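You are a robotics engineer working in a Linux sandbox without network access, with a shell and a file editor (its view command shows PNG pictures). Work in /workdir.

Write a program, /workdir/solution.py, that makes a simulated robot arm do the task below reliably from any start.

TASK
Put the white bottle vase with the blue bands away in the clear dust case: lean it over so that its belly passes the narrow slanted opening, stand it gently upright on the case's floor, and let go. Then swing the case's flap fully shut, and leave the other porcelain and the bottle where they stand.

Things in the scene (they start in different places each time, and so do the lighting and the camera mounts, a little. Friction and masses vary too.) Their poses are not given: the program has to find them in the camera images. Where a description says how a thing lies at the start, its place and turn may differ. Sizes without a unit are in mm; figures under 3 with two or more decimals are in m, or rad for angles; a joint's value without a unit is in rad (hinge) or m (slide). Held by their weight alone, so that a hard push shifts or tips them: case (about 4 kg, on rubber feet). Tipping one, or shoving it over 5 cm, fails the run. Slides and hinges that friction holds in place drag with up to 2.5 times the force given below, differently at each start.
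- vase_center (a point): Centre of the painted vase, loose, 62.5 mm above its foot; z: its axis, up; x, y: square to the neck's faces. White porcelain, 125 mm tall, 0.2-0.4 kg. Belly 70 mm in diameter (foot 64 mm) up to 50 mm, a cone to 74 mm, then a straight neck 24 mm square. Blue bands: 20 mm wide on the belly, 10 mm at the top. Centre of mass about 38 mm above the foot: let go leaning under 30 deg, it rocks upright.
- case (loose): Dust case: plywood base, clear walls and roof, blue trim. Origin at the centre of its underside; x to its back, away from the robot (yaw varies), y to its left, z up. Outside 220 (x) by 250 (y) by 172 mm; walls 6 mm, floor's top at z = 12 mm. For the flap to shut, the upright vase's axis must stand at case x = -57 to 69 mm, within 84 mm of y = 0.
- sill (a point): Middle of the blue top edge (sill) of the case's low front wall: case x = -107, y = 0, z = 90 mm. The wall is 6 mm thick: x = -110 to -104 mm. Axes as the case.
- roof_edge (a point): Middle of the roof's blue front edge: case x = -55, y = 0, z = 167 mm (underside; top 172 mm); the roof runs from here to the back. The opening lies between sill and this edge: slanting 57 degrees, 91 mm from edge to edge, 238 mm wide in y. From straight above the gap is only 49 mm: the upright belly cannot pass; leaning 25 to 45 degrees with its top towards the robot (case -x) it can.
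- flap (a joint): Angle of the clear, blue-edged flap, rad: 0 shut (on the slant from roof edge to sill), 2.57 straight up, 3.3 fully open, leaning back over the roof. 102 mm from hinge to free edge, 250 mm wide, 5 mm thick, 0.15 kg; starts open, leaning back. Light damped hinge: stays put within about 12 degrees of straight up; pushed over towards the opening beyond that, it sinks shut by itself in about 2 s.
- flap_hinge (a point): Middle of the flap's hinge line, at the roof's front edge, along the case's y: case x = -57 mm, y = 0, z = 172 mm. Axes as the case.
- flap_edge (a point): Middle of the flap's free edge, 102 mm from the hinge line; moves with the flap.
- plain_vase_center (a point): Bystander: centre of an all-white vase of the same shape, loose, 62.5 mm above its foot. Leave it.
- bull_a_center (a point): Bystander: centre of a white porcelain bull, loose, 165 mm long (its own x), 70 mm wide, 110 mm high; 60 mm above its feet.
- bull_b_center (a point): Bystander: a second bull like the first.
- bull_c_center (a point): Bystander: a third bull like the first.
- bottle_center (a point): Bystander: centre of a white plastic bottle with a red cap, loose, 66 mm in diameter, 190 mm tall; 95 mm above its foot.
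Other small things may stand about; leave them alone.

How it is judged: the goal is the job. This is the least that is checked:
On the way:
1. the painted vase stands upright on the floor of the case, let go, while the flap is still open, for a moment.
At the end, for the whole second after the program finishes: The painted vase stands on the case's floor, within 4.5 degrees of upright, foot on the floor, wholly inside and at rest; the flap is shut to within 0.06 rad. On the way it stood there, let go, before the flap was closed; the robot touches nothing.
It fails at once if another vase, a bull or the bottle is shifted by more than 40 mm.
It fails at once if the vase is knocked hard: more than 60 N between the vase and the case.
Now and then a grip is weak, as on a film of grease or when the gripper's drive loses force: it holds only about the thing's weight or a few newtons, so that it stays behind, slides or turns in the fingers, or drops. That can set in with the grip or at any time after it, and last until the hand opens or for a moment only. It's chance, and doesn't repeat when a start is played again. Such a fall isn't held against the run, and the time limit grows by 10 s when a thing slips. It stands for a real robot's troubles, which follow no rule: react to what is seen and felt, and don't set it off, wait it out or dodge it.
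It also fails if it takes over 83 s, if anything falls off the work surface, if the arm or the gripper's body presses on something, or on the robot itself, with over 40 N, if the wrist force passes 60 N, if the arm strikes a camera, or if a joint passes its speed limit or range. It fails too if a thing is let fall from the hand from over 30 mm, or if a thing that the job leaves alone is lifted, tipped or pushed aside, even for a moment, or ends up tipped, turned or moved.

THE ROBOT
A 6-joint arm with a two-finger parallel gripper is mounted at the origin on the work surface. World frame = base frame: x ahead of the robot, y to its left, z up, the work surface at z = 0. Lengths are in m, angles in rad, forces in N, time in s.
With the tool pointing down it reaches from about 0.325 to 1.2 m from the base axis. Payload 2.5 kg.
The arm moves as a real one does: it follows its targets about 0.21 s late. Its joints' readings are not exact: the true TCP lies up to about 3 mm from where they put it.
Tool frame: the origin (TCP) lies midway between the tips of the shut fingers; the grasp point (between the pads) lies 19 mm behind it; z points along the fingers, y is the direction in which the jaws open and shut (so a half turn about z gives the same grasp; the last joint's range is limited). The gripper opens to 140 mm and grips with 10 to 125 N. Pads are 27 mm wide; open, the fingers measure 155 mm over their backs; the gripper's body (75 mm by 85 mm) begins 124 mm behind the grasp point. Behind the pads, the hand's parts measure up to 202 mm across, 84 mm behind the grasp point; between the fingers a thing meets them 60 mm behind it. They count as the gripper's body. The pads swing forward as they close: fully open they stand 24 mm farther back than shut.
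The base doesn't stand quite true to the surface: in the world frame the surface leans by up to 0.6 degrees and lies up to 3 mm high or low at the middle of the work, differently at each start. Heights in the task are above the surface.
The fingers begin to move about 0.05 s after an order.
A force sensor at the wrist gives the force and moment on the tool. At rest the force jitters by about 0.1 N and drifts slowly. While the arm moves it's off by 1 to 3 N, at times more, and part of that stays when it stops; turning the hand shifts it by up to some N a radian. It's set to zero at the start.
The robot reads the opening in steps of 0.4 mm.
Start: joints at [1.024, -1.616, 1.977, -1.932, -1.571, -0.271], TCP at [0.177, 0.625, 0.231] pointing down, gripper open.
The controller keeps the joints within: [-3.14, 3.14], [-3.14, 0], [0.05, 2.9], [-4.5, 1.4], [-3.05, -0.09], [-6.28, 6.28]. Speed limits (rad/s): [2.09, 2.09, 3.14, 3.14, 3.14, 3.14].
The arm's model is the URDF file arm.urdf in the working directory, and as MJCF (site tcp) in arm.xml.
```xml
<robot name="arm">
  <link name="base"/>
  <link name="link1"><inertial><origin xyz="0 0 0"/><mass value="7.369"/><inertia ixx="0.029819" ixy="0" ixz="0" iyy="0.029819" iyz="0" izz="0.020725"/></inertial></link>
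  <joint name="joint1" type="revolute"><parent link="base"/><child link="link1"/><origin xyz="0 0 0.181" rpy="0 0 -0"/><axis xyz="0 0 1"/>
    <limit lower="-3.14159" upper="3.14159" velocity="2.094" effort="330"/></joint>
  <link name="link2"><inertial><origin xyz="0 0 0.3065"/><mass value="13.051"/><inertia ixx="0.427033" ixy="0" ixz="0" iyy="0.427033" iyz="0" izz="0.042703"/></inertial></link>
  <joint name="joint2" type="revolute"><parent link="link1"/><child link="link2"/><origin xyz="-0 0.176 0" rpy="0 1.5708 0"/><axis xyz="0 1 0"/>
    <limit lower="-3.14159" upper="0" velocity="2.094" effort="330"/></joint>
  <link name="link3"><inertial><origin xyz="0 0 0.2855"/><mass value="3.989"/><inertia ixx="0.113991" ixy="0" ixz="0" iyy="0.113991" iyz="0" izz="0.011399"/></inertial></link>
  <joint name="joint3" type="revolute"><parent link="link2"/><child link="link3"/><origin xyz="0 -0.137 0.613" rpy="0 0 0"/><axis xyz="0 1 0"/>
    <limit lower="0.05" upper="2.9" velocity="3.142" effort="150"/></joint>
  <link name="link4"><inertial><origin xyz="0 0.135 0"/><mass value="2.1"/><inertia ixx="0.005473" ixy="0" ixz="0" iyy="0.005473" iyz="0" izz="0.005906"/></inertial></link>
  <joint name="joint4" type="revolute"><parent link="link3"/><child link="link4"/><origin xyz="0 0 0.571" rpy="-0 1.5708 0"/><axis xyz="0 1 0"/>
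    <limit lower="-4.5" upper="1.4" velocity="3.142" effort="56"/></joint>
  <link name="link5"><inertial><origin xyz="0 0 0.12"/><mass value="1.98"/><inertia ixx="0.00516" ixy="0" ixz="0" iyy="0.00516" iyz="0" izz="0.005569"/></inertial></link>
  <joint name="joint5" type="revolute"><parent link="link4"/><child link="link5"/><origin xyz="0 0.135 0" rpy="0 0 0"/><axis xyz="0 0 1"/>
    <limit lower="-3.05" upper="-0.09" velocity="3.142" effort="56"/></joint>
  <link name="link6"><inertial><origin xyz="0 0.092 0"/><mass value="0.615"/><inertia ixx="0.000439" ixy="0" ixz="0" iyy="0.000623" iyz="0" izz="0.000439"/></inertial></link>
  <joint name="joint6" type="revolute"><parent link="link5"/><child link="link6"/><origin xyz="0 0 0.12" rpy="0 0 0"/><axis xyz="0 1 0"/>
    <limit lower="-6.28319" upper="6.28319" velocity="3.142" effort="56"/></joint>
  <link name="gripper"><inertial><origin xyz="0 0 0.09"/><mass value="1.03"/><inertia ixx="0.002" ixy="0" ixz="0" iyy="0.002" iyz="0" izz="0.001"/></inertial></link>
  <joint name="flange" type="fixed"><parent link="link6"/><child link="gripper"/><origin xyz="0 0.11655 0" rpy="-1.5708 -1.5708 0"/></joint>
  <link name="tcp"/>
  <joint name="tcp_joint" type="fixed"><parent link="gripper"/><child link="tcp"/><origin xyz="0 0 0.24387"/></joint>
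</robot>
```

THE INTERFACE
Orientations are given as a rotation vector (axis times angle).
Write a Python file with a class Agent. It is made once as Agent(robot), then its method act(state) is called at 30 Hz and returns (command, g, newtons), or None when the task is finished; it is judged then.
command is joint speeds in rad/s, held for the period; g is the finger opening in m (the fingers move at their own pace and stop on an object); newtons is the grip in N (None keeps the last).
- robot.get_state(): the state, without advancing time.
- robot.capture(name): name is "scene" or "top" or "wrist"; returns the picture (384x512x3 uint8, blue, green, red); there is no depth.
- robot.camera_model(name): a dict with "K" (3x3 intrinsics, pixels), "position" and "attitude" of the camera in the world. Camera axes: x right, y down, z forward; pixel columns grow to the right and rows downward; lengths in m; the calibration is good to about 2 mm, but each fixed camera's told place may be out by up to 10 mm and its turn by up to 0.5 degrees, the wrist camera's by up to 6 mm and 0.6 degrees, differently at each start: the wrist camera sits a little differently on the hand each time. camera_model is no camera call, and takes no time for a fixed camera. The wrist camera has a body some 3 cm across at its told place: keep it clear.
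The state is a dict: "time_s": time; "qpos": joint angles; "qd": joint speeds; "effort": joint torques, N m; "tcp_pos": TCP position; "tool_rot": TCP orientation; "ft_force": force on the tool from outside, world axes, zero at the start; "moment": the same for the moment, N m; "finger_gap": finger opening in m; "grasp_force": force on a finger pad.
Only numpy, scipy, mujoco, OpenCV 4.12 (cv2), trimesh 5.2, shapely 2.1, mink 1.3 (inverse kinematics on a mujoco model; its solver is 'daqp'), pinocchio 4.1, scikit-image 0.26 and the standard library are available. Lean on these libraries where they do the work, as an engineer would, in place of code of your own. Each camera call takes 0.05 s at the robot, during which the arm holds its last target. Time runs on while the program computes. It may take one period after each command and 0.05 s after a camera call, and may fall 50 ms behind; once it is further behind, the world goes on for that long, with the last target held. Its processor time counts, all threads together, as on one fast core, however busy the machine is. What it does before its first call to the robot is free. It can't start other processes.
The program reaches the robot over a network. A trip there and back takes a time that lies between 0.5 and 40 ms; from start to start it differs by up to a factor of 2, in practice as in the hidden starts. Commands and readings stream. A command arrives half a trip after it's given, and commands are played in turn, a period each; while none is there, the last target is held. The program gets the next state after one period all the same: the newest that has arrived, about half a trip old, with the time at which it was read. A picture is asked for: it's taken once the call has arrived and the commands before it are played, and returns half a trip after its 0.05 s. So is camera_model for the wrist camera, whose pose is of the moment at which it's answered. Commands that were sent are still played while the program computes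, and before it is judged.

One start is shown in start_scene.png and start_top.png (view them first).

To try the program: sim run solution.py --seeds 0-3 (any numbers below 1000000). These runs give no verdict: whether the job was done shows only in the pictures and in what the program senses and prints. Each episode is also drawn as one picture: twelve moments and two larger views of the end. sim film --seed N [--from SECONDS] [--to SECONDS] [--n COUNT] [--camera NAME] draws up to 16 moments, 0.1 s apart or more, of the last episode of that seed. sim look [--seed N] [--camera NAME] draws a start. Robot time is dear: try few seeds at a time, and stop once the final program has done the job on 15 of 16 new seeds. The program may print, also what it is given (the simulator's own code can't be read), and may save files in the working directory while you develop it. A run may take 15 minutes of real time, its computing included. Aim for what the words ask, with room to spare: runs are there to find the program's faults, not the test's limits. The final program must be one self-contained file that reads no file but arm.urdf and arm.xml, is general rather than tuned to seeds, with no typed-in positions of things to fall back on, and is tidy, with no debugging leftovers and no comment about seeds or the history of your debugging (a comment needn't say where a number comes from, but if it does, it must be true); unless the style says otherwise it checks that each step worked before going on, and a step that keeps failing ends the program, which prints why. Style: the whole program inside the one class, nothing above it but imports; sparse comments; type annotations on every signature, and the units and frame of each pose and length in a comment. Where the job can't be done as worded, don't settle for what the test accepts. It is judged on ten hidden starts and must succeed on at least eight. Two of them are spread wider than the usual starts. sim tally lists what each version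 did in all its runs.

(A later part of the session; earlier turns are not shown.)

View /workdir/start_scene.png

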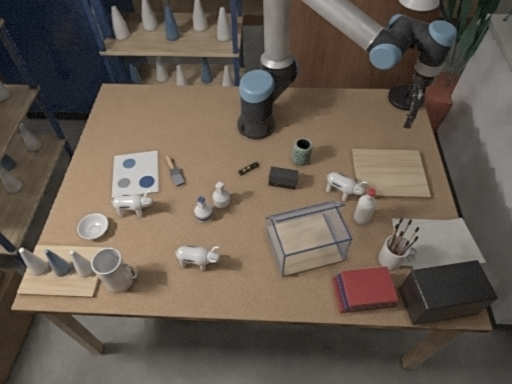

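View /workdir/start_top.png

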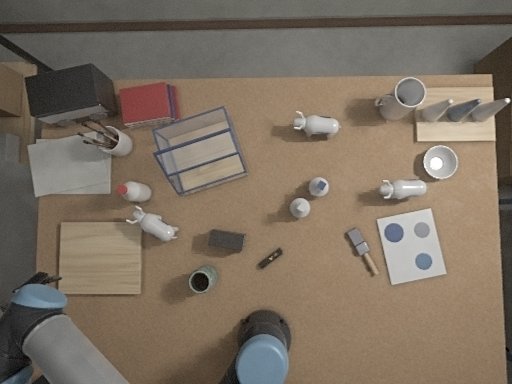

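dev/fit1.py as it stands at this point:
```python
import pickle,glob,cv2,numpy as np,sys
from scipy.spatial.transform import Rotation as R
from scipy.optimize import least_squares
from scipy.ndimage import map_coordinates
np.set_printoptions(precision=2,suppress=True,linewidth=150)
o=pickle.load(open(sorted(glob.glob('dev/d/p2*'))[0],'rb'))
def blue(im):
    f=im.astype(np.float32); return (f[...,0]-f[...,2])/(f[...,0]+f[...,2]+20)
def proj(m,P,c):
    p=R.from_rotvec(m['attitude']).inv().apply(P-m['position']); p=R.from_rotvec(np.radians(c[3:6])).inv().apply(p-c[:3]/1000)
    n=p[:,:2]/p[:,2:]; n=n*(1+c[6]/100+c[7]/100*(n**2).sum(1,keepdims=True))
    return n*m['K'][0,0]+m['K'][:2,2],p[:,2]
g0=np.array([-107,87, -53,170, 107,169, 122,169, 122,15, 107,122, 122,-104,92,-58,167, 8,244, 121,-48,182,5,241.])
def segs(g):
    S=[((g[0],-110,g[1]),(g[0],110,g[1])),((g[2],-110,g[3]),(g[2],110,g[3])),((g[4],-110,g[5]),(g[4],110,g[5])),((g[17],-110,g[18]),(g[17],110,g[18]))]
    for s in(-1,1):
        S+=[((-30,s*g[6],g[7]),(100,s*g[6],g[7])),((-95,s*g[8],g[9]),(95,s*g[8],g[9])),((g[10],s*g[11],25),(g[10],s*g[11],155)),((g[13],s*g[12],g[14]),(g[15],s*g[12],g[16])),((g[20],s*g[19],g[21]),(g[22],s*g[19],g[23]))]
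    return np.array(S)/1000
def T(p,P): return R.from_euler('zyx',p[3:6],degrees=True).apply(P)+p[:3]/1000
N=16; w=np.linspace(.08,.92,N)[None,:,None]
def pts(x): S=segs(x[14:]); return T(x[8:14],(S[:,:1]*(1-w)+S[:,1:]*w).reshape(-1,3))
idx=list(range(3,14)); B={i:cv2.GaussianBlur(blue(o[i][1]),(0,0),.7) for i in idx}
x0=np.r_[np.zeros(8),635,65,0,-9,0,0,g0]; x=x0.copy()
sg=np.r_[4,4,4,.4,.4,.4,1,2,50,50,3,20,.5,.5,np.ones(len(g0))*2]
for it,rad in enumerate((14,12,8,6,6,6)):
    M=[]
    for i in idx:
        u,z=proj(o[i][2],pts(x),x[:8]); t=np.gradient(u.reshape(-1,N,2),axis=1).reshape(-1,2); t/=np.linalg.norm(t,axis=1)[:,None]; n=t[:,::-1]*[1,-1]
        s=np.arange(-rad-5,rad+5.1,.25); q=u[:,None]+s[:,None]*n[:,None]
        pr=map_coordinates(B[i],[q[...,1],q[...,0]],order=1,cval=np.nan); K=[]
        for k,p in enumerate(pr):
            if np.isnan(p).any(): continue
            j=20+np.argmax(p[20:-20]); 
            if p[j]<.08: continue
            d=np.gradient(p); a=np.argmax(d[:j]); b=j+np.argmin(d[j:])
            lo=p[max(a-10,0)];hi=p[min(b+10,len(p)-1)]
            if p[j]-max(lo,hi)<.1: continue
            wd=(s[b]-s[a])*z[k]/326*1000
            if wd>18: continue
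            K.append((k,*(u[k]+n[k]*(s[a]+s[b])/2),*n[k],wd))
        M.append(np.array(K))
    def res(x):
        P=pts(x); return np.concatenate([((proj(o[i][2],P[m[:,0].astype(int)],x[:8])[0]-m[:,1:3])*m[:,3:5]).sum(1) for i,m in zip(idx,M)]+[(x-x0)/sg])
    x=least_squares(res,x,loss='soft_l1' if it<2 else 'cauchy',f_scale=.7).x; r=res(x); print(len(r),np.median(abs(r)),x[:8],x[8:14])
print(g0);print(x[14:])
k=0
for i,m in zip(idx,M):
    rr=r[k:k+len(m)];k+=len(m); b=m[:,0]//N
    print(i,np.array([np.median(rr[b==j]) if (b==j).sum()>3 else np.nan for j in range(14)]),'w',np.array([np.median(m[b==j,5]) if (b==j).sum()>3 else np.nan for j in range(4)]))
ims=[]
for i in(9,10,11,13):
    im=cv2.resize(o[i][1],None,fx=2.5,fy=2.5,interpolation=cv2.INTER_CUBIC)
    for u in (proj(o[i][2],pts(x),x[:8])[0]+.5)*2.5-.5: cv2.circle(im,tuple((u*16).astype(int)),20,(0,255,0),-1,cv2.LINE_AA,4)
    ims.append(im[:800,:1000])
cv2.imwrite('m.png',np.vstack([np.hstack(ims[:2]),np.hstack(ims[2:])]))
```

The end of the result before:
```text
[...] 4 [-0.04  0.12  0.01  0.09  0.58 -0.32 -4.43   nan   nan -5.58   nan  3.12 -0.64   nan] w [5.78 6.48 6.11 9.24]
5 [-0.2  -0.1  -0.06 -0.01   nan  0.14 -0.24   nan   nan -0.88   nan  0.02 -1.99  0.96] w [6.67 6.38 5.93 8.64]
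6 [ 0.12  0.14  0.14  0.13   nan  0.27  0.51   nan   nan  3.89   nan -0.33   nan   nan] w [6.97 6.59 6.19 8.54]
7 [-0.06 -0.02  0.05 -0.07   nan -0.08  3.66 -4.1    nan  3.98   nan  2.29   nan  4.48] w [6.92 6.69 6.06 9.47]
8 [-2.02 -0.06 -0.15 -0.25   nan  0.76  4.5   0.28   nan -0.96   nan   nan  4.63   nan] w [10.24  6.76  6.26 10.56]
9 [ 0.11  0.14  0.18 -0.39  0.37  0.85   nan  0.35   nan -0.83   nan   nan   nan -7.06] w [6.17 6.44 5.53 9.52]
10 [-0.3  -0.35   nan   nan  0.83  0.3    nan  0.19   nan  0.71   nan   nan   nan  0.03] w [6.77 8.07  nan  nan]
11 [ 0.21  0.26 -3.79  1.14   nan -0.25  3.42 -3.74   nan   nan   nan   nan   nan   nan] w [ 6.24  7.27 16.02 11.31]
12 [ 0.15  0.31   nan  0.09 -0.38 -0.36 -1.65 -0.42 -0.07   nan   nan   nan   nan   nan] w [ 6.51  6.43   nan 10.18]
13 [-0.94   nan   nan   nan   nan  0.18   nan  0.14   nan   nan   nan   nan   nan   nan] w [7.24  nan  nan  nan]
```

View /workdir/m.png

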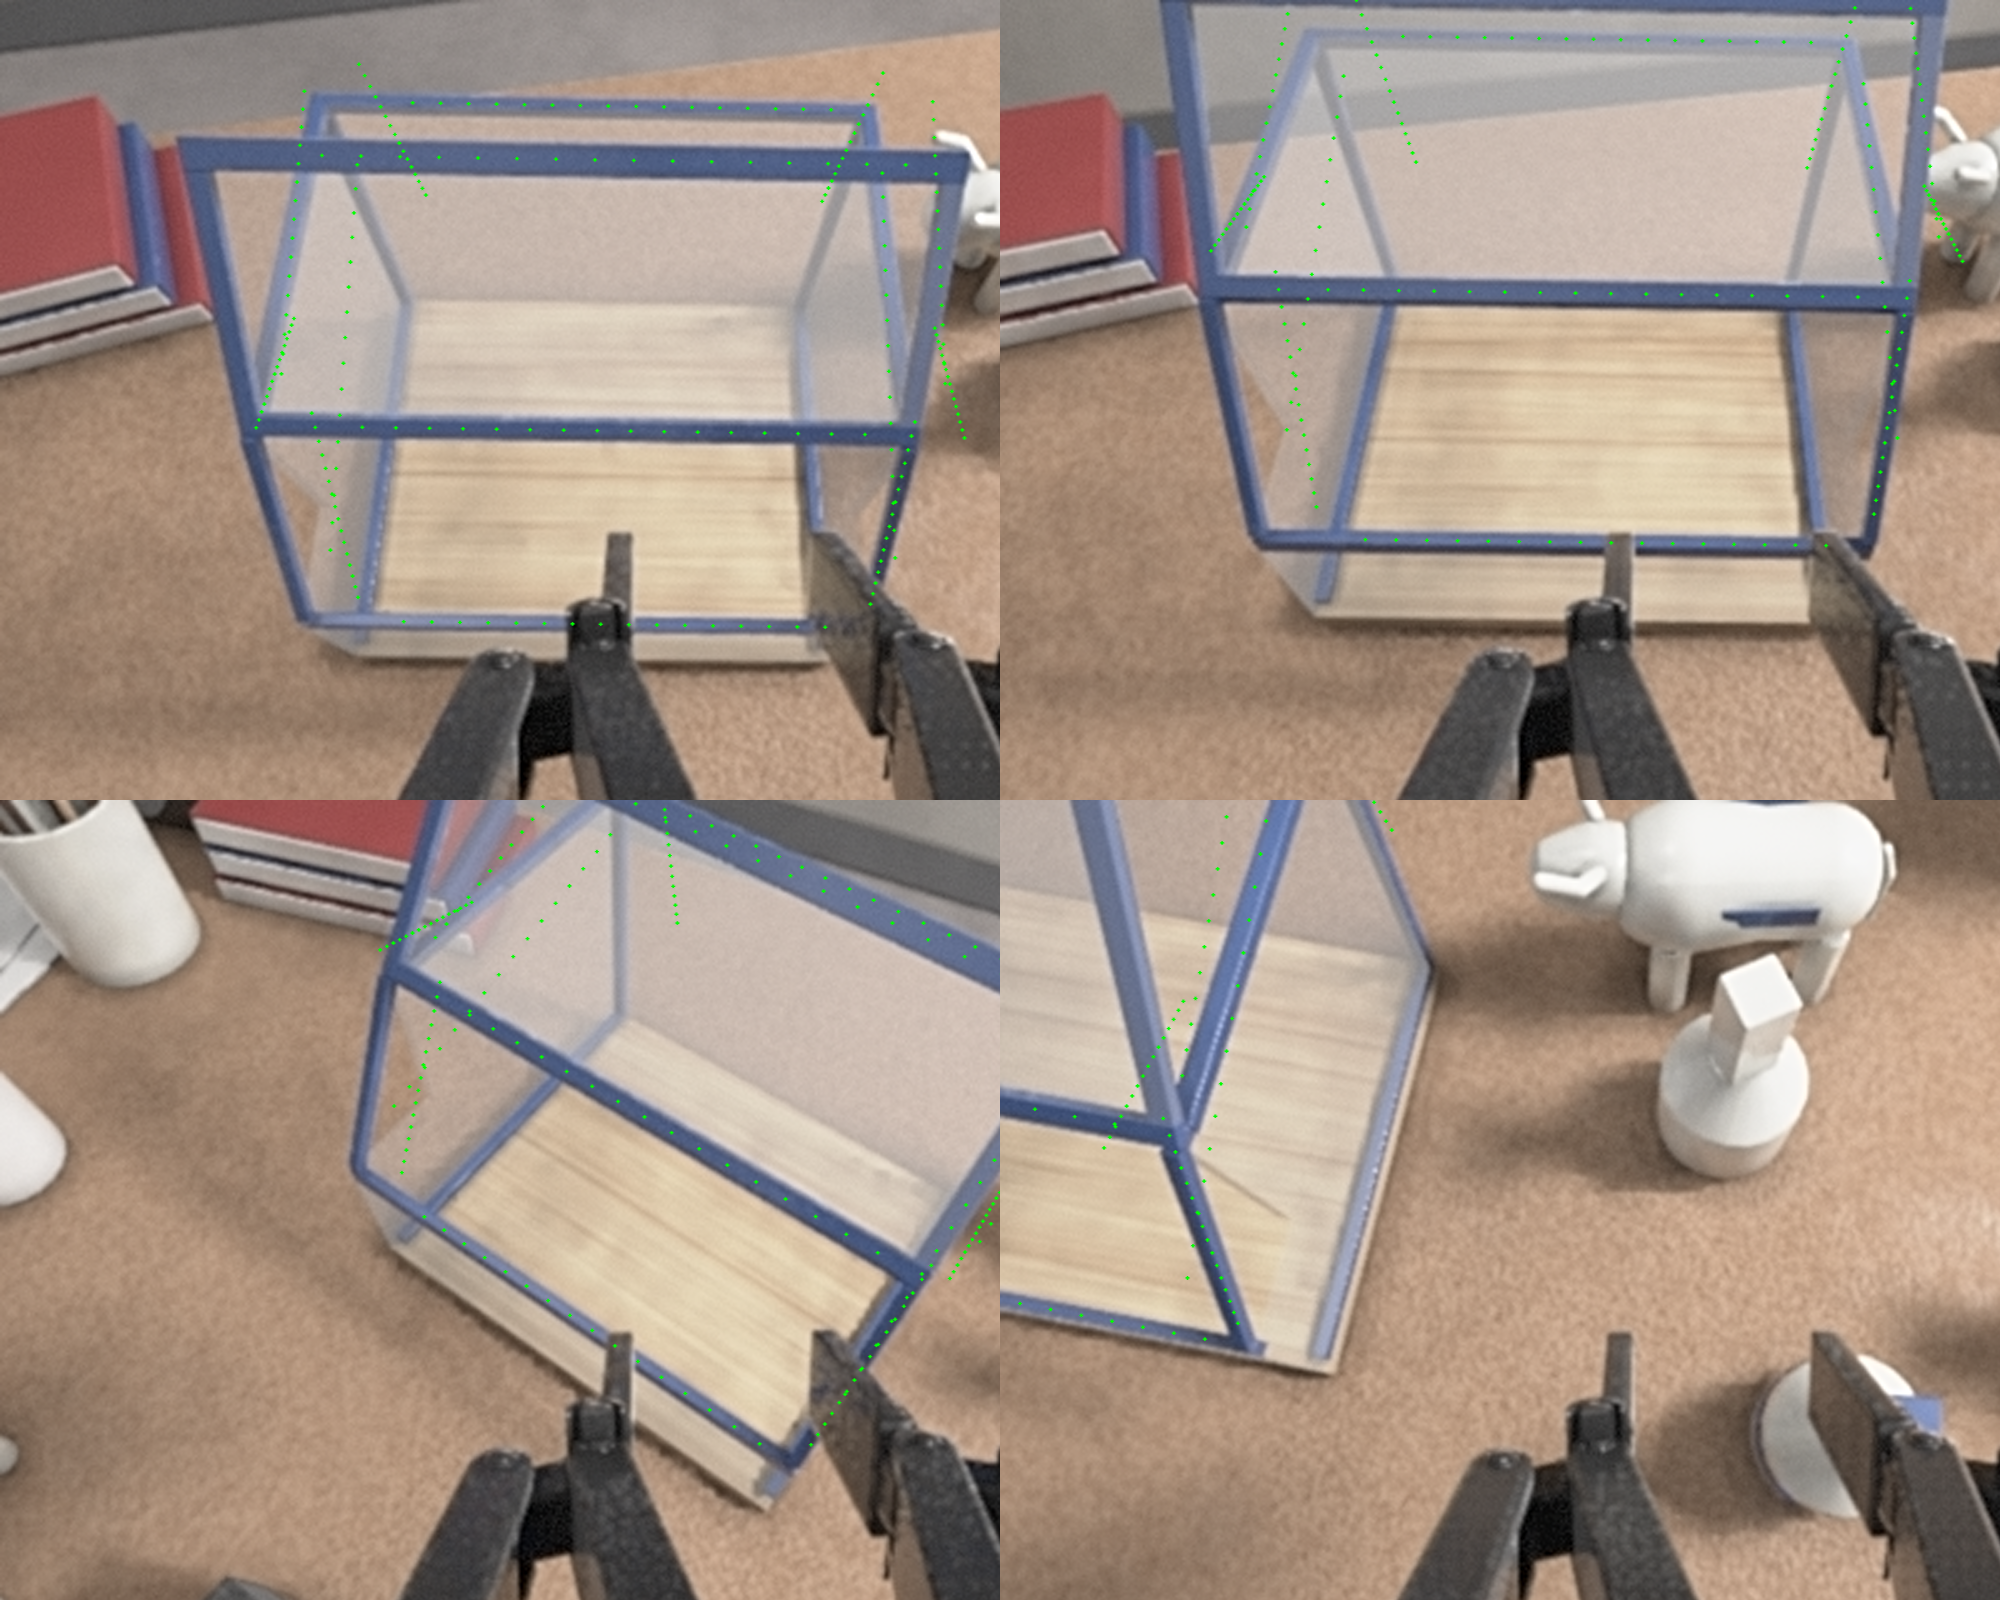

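```bash
cd /workdir; python3 - <<'E'
s=open('dev/fit1.py').read()
s=s.replace("x0=np.r_[np.zeros(8),635,65,0,-9,0,0,g0]; x=x0.copy()",'''
import time; t0=time.time()
b=blue(o[0][1]); rid=np.clip(cv2.morphologyEx(cv2.GaussianBlur(b,(0,0),.7),cv2.MORPH_TOPHAT,np.ones((7,7))),0,.2); rid=cv2.GaussianBlur(rid,(0,0),1.2)
S=segs(g0)[[0,1,2,3,4,7,9,12]]; ww=np.linspace(.05,.95,6)[None,:,None]; P=(S[:,:1]*(1-ww)+S[:,1:]*ww).reshape(-1,3)
X,Y=np.meshgrid(np.arange(.4,.9,.008),np.arange(-.4,.5,.008)); C=np.c_[X.ravel(),Y.ravel(),0*X.ravel()]; best=[]
for yaw in range(-48,49,4):
    u=proj(o[0][2],(C[:,None]+R.from_euler('z',yaw,degrees=True).apply(P)).reshape(-1,3),np.zeros(8))[0].astype(np.float32).reshape(len(C),-1,2)
    sc=cv2.remap(rid,u,None,cv2.INTER_LINEAR).mean(1); best.append((sc.max(),yaw,*C[sc.argmax()]))
print(sorted(best)[-3:],time.time()-t0); bb=max(best)
x0=np.r_[np.zeros(8),bb[2]*1000,bb[3]*1000,0,bb[1],0,0,g0]; x=x0.copy()''')
s=s.replace("[(x-x0)/sg]","[(x-x0)/sg*np.r_[np.ones(6),np.ones(2)*(30 if it<3 else 1),np.ones(6),np.ones(len(g0))*(30 if it<3 else 3)]]").replace("loss='soft_l1' if it<2 else 'cauchy',f_scale=.7","loss=loss")
s=s.replace("for it,rad in","def loss(z):\n    r=np.array([np.log1p(z),1/(1+z),-1/(1+z)**2]); n=len(x0); r[0,-n:]=z[-n:]; r[1,-n:]=1; r[2,-n:]=0; return r\nfor it,rad in")
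open('dev/fit1.py','w').write(s)
E
python3 dev/fit1.py
```

View /workdir/m.png

```text
[(np.float32(0.043275464), -16, np.float64(0.6560000000000002), np.float64(0.09600000000000042), np.float64(0.0)), (np.float32(0.04987256), -8, np.float64(0.6560000000000002), np.float64(0.09600000000000042), np.float64(0.0)), (np.float32(0.05479377), -12, np.float64(0.6560000000000002), np.float64(0.09600000000000042), np.float64(0.0))] 1.0515196323394775
1421 0.452331773345494 [-3.29 -2.41  2.32  0.09  0.5  -0.13  0.02 -0.01] [643.57  93.88   1.88 -10.8    0.65   0.52]
1448 0.40753944024880995 [-3.36 -2.7   2.44  0.04  0.51 -0.08  0.02 -0.01] [643.39  93.55   1.88 -10.87   0.72   0.44]
1429 0.3813301692153258 [-3.36 -2.69  2.45  0.04  0.51 -0.07  0.02 -0.01] [643.39  93.59   1.85 -10.87   0.73   0.46]
1401 0.2578272492591792 [-3.59 -2.53 -0.94  0.06  0.54 -0.1   1.34 -0.64] [644.06  93.15   1.39 -10.81   0.48   0.28]
1414 0.2604544748196923 [-3.66 -2.63 -0.7   0.04  0.54 -0.08  1.23 -0.61] [643.98  93.23   1.44 -10.82   0.49   0.3 ]
1414 0.25417400925856887 [-3.65 -2.63 -0.76  0.05  0.54 -0.08  1.24 -0.58] [643.97  93.21   1.41 -10.83   0.5    0.29]
[-107.   87.  -53.  170.  107.  169.  122.  169.  122.   15.  107.  122.  122. -104.   92.  -58.  167.    8.  244.  121.  -48.  182.    5.  241.]
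[-107.08   86.4   -52.99  171.06  106.52  169.55  122.06  170.13  121.34   15.21  106.32  124.41  121.87 -104.77   92.48  -58.26  167.16    8.58
  242.58  121.06  -47.09  181.18    5.77  240.32]
3 [-0.01 -0.26 -0.2  -0.    0.36   nan   nan   nan -0.25 -0.25   nan   nan  0.12 -0.01] w [7.22 6.16 6.34 9.57]
4 [-0.13 -0.13 -0.12  0.11  0.11   nan   nan   nan -0.25 -0.39   nan   nan  0.25  0.12] w [6.04 6.7  6.25 9.22]
5 [ 0.2  -0.    0.06  0.25  0.49   nan   nan   nan  0.25  0.12   nan   nan  0.51 -0.26] w [6.76 6.46 6.15 8.77]
6 [-0.12 -0.12 -0.25  0.18 -0.02   nan  4.25   nan   nan  0.12   nan   nan   nan  0.67] w [7.05 6.39 6.28 8.65]
7 [ 0.24  0.12  0.36  0.13  0.49   nan  3.27 -3.75 -0.25 -0.13   nan   nan  0.12 -0.39] w [6.91 6.75 6.16 9.86]
8 [-2.   -0.13 -0.01 -0.44 -0.2  -0.4   4.65  0.12 -0.    0.19  0.01   nan  0.13 -0.06] w [10.55  6.87  6.35 10.69]
9 [-0.01  0.01  0.5  -0.74  0.11 -0.54   nan  0.5   0.    0.37  0.25   nan -0.12 -0.13] w [6.68 6.57 5.62 9.66]
10 [-0.38 -0.18   nan   nan -0.2  -0.48   nan  0.5  -0.37  0.37 -0.13   nan -0.31  0.14] w [6.89 8.11  nan  nan]
11 [ 0.37  0.38 -3.38  1.    0.11  0.83  0.02 -2.74 -0.32 -0.26 -0.63   nan -0.13 -0.64] w [ 6.43  7.37 16.15 11.68]
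12 [ 0.2   0.37   nan  0.14 -0.26   nan   nan -0.17  0.12   nan  0.02   nan   nan   nan] w [ 6.41  6.53   nan 10.11]
13 [-1.03   nan   nan   nan -0.33   nan   nan -0.2   0.36   nan   nan   nan   nan   nan] w [7.14  nan  nan  nan]
```

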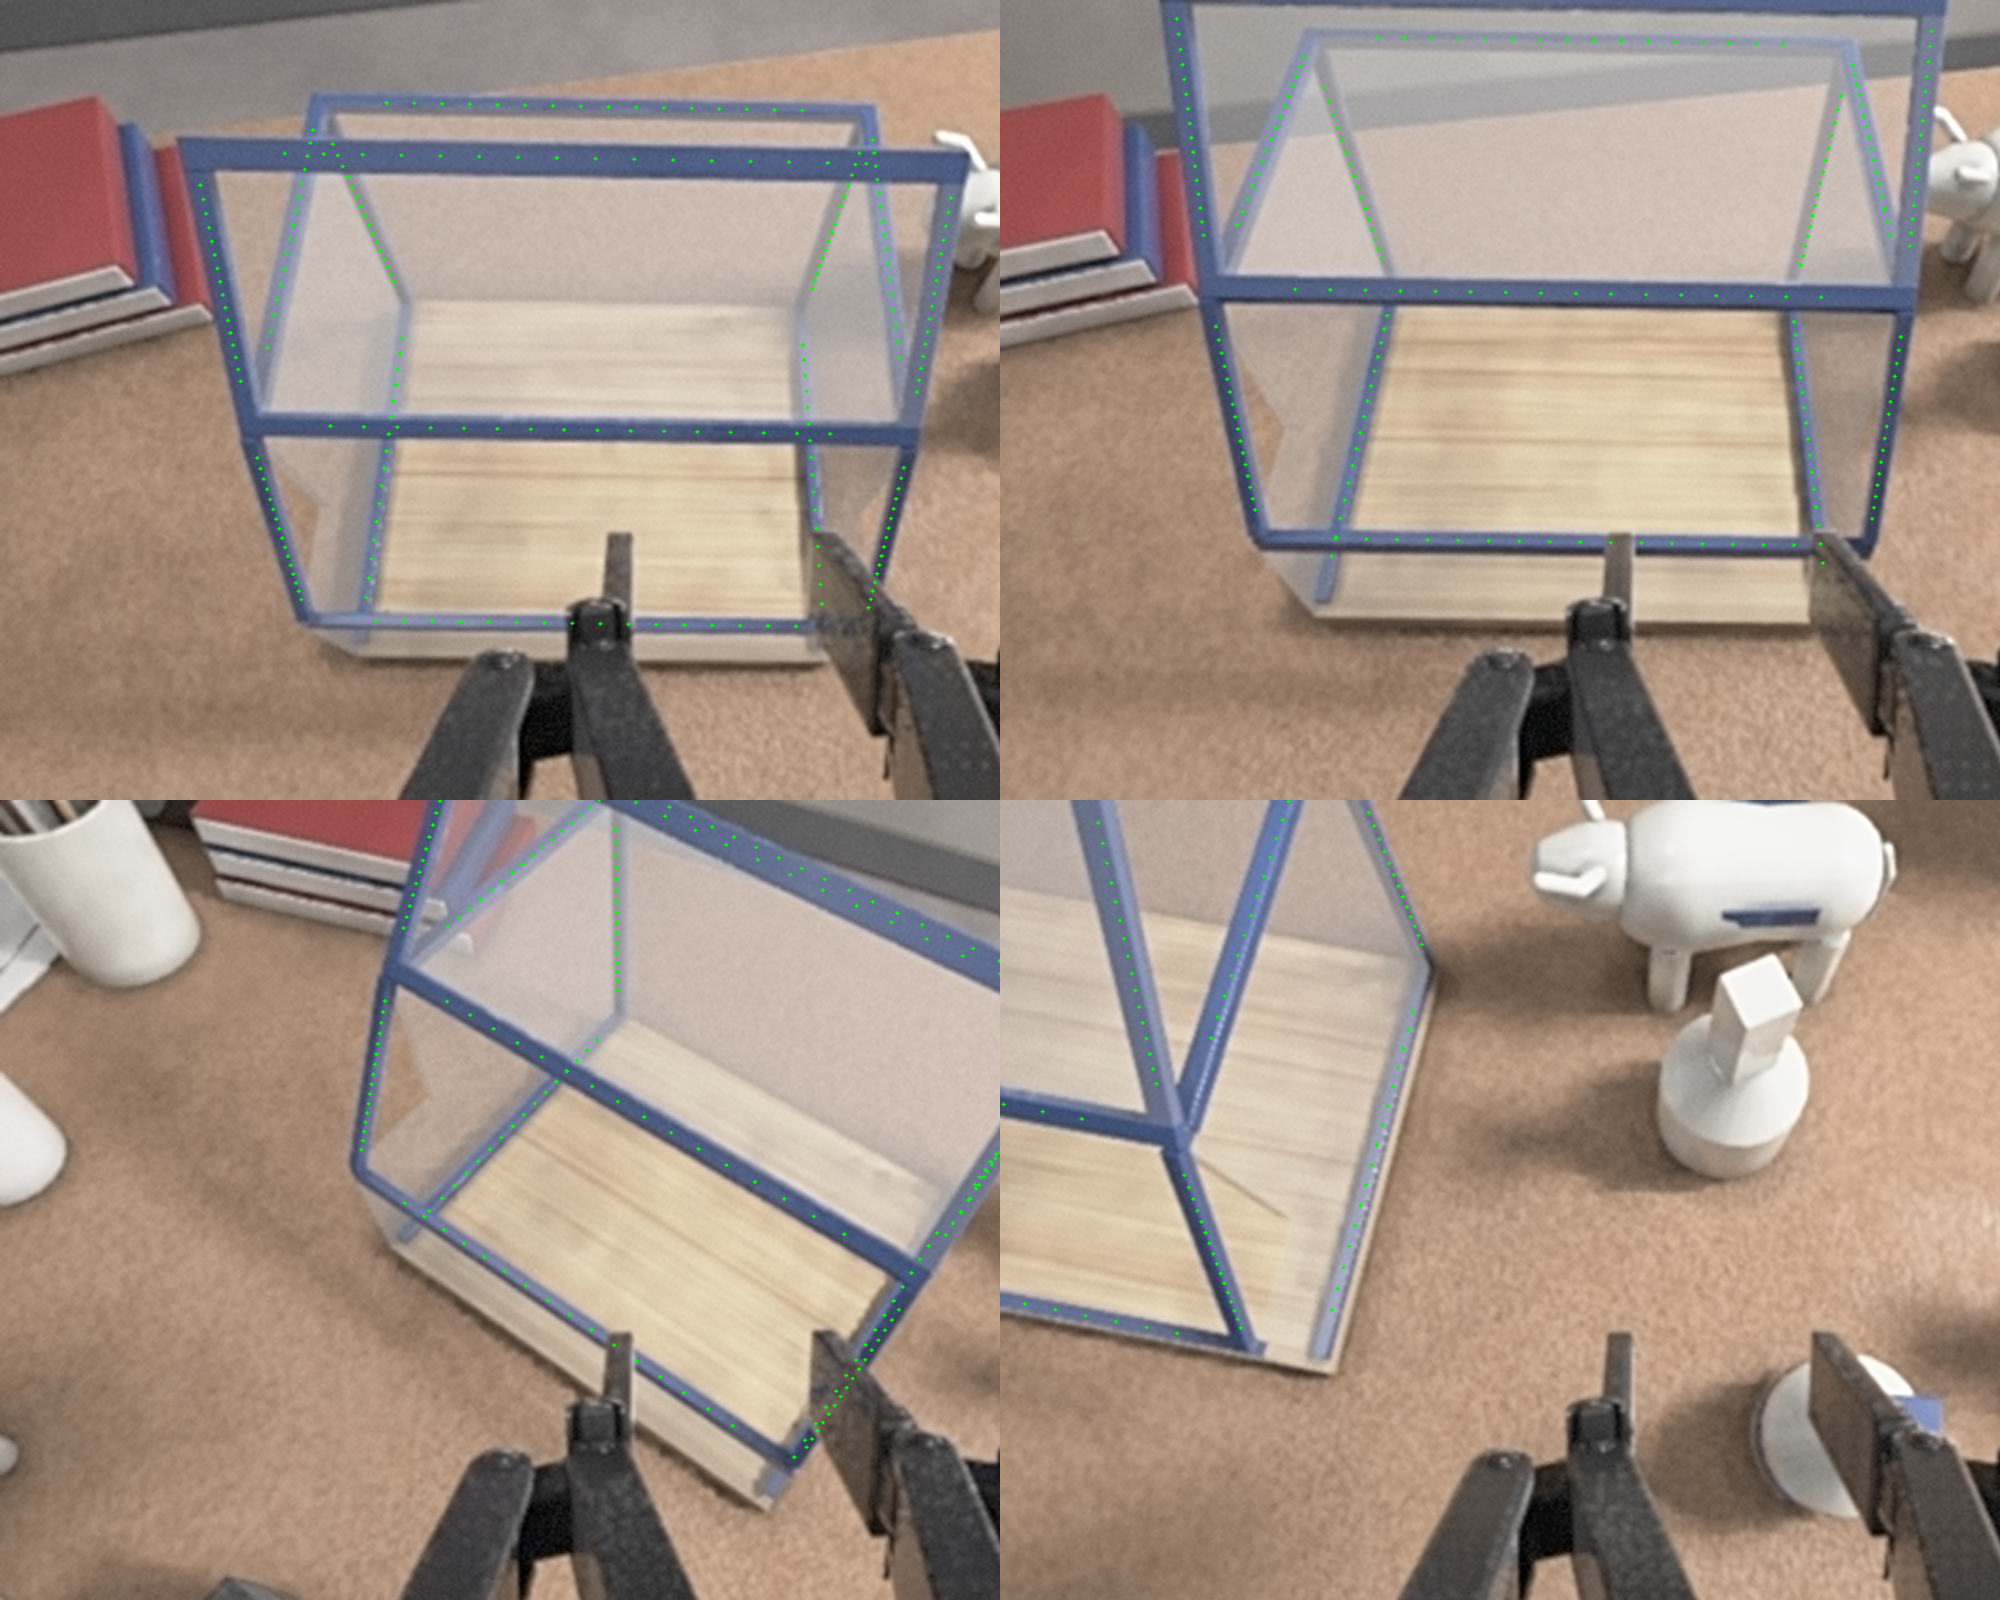

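```bash
cd /workdir; cat > dev/path.py <<'E'
import numpy as np,cv2
from shapely import Polygon,box,affinity as A,union_all
from scipy.interpolate import PchipInterpolator as PI
vase=Polygon([(-33,0),(33,0),(35,2),(35,50),(17,74),(12,74),(12,125),(-12,125),(-12,74),(-17,74),(-35,50),(-35,2)])
gam=26
hand=A.translate(A.rotate(Polygon([(-13.5,0),(13.5,0),(13.5,52),(16,52),(20,143),(38,143),(38,240),(-38,240),(-38,143),(-20,143),(-16,52),(-13.5,52)]),gam,origin=(0,0)),-4,87)
flap=A.translate(A.rotate(box(0,-2.5,102,2.5),48,origin=(0,0)),-57,172)
roof=union_all([box(-55,167,110,172),flap]); sill=box(-110,0,-104,90)
W=np.array([(-103,160,22),(-83,131,31),(-68,111,35),(-53,90,35),(-40,68,32),(-40,42,18),(-45,27,6),(-47,21,0)],float)
f=PI(np.arange(len(W)),W); im=np.full((900,1100,3),255,np.uint8)
def dr(p,c): cv2.polylines(im,[(np.array(p.exterior.coords)*[2.5,-2.5]+[800,880]).astype(np.int32)],True,c,1,cv2.LINE_AA)
for t in list(np.arange(0,len(W)-.99,.25))+[-1]:
    x,z,b=f(t) if t>=0 else (-47,12,0); v,h=[A.translate(A.rotate(g,b,origin=(0,0)),x,z) for g in(vase,hand)]
    print(t,np.round([x,z,b,v.distance(roof),v.distance(sill),h.distance(roof),h.distance(sill),v.bounds[1]-12,h.centroid.x],1))
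    if t%1==0: dr(v,(200,0,0)); dr(h,(150,150,150))
dr(roof,(0,0,255));dr(sill,(0,0,255)); cv2.imwrite('m.png',im)
E
python3 dev/path.py; python3 -c "import mink,mujoco;print(mujoco.__version__)"
```

```text
0.0 [-103.   160.    22.    12.5   62.3  103.6  144.3  135.6 -248.6]
0.25 [ -97.5  151.9   24.8    9.2   51.1   96.1  133.7  126.  -251.5]
0.5 [ -92.3  144.3   27.2    8.2   40.9   89.2  123.7  117.2 -253.6]
0.75 [ -87.5  137.3   29.4    7.8   31.7   82.8  114.4  109.1 -254.7]
1.0 [ -83.   131.    31.     7.5   24.    77.   106.1  102.  -254.6]
1.25 [ -78.9  125.5   32.4    7.5   17.8   71.9   98.8   95.8 -254.3]
1.5 [ -75.2  120.6   33.7    7.6   12.4   67.6   92.2   90.3 -253.8]
1.75 [ -71.6  115.9   34.6    7.7    8.    63.3   86.    85.1 -252.6]
2.0 [ -68.   111.    35.     7.8    6.5   58.6   80.1   80.1 -249.9]
2.25 [ -64.2  105.8   35.     7.6    6.7   53.6   74.3   74.9 -246.1]
2.5 [ -60.4  100.6   35.     7.6    6.8   48.8   68.5   69.7 -242.2]
2.75 [ -56.6   95.3   35.    10.6    6.9   44.4   62.8   64.4 -238.5]
3.0 [ -53.    90.    35.    14.6    6.8   40.9   57.2   59.1 -234.9]
3.25 [ -49.    84.7   34.8   18.3    7.1   37.3   52.1   53.8 -230.3]
3.5 [ -44.8   79.3   34.1   21.6    8.    33.8   47.4   48.8 -224.4]
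3.75 [ -41.4   73.8   33.2   25.     8.5   31.9   43.1   43.7 -218.6]
4.0 [ -40.    68.    32.    27.7    8.    31.6   38.9   38.5 -214.3]
4.25 [ -40.    61.5   29.7   27.3    8.8   31.8   35.3   33.1 -208.2]
4.5 [ -40.    54.4   26.    23.3   10.6   31.4   33.3   27.9 -197.7]
4.75 [ -40.    47.6   21.8   17.2   13.    30.3   32.9   23.4 -184.9]
5.0 [ -40.    42.    18.    12.3   15.3   28.    33.8   19.8 -172.9]
5.25 [ -40.6   37.4   14.7    8.    16.8   25.6   34.8   17.  -162.5]
5.5 [ -42.1   33.2   11.4    8.9   17.7   23.    35.7   14.7 -152.6]
5.75 [ -43.8   29.7    8.4   11.9   18.3   19.    36.6   12.8 -143.6]
6.0 [ -45.    27.     6.    14.4   19.    15.4   37.7   11.6 -136. ]
6.25 [ -45.7   24.9    4.1   16.5   19.8   12.5   38.9   10.6 -129.6]
6.5 [ -46.3   23.1    2.4   18.5   20.7    9.7   40.     9.7 -123.8]
6.75 [ -46.8   21.7    1.    20.1   21.4    7.2   41.1    9.2 -119. ]
7.0 [ -47.    21.     0.    21.    22.     5.3   42.     9.  -115.5]
-1 [ -47.    12.     0.    30.    22.     8.8   38.1    0.  -115.5]
3.10.0
```

```bash
cd /workdir; sed -i 's/^gam=26/gam=28/; s/^W=.*/W=np.array([(-103,160,22),(-83.5,130.5,31),(-67.5,111,35),(-52.5,90.5,35),(-36,69,32),(-37,38,19),(-44,23,7),(-48,18,0)],float)/; s/(-47,12,0)/(-48,12,0)/' dev/path.py; python3 dev/path.py
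```

```text
0.0 [-103.   160.    22.    12.5   62.3  103.7  143.9  135.6 -252. ]
0.25 [ -97.8  151.6   24.8    9.6   51.    96.4  133.2  125.8 -255. ]
0.5 [ -92.8  143.9   27.2    8.8   40.6   89.6  123.1  116.8 -257.1]
0.75 [ -88.   136.8   29.4    8.5   31.4   83.4  113.7  108.6 -258. ]
1.0 [ -83.5  130.5   31.     8.2   23.6   77.6  105.4  101.5 -257.8]
1.25 [ -79.3  125.1   32.4    7.9   17.4   72.4   98.1   95.4 -257.2]
1.5 [ -75.2  120.3   33.7    7.7   12.1   67.9   91.6   90.  -256.4]
1.75 [ -71.4  115.8   34.6    7.6    8.    63.5   85.5   85.  -254.8]
2.0 [ -67.5  111.    35.     7.4    6.9   58.6   79.7   80.1 -251.8]
2.25 [ -63.7  106.    35.     7.1    7.2   53.6   74.1   75.  -248. ]
2.5 [ -60.   100.9   35.     7.2    7.3   48.9   68.5   69.9 -244.3]
2.75 [ -56.3   95.7   35.    10.2    7.3   44.6   62.9   64.8 -240.6]
3.0 [ -52.5   90.5   35.    13.9    7.5   40.7   57.5   59.6 -236.8]
3.25 [ -47.7   85.4   34.8   17.2    8.6   36.3   52.6   54.6 -231.4]
3.5 [ -42.3   80.3   34.1   19.8   10.7   31.4   48.3   49.8 -224.4]
3.75 [ -37.8   74.9   33.2   22.7   12.2   28.5   44.6   44.9 -217.6]
4.0 [ -36.    69.    32.    23.8   12.2   27.9   40.7   39.5 -212.9]
4.25 [ -36.1   61.5   29.9   24.1   12.7   29.2   36.3   33.1 -207.5]
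4.5 [ -36.3   52.9   26.5   21.6   14.1   31.2   33.    26.2 -198.3]
4.75 [ -36.6   44.5   22.6   17.2   15.9   32.1   31.5   19.8 -187.3]
5.0 [ -37.    38.    19.    13.3   17.6   31.3   31.5   15.3 -176.7]
5.25 [ -38.1   33.2   15.8   11.7   18.6   29.6   32.1   12.2 -167.4]
5.5 [ -40.1   28.9   12.5   13.5   18.9   27.6   32.7    9.7 -158.5]
5.75 [ -42.3   25.5    9.5   16.3   18.9   24.    33.4    8.  -150.3]
6.0 [ -44.    23.     7.    18.5   19.2   20.9   34.5    7.  -143. ]
6.25 [ -45.2   21.2    4.9   20.3   19.7   17.8   35.8    6.4 -136.5]
6.5 [ -46.3   19.6    3.    22.    20.1   14.9   37.     5.9 -130.5]
6.75 [ -47.3   18.4    1.3   23.3   20.6   12.1   38.2    5.7 -125.3]
7.0 [ -48.    18.     0.    24.    21.     9.7   39.5    6.  -121.1]
-1 [ -48.    12.     0.    30.    21.    12.2   36.6    0.  -121.1]
```

```bash
cd /workdir; cat > dev/v.py <<'E'
import pickle,glob,cv2,numpy as np
from scipy.spatial.transform import Rotation as R
from scipy.optimize import least_squares
o=pickle.load(open(sorted(glob.glob('dev/d/p2*'))[0],'rb'))
c=np.array([-3.36,-2.69,2.45,.04,.51,-.07])
def proj(m,P):
    p=R.from_rotvec(m['attitude']).inv().apply(P-m['position']); p=R.from_rotvec(np.radians(c[3:6])).inv().apply(p-c[:3]/1000)
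    return p[:,:2]/p[:,2:]*m['K'][0,0]+m['K'][:2,2]
obs={6:(471,183),12:(400,217),14:(334,141),15:(279,225)}
x=least_squares(lambda x:np.concatenate([proj(o[i][2],x[None])[0]-u for i,u in obs.items()]),[.5,-.2,.12]).x; print(x)
ims=[]
for i in(6,12,14,15,0,1):
    m=o[i][2]; f=[x[0],x[1],.002]; u0=proj(m,np.array([f])+[0,0,.06])[0].astype(int)-60; k=6
    im=cv2.warpAffine(o[i][1],np.float32([[k,0,-k*u0[0]],[0,k,-k*u0[1]]]),(660,660),flags=cv2.INTER_CUBIC)
    a=np.linspace(0,6.28,24)
    if i>1:
      for h,r in((0,32),(15,35),(35,35),(50,35),(74,14)):
        for u in (proj(m,f+np.c_[r*np.cos(a),r*np.sin(a),h+0*a]/1000)-u0)*k: cv2.circle(im,tuple(u.astype(int)),1,(0,255,0) if h in(15,35) else (0,0,255),-1)
    ims.append(im)
cv2.imwrite('m.png',np.vstack([np.hstack(ims[:3]),np.hstack(ims[3:])]))
E
python3 dev/v.py
```

View /workdir/m.png

```text
[ 0.48312404 -0.24230951  0.12938811]
```

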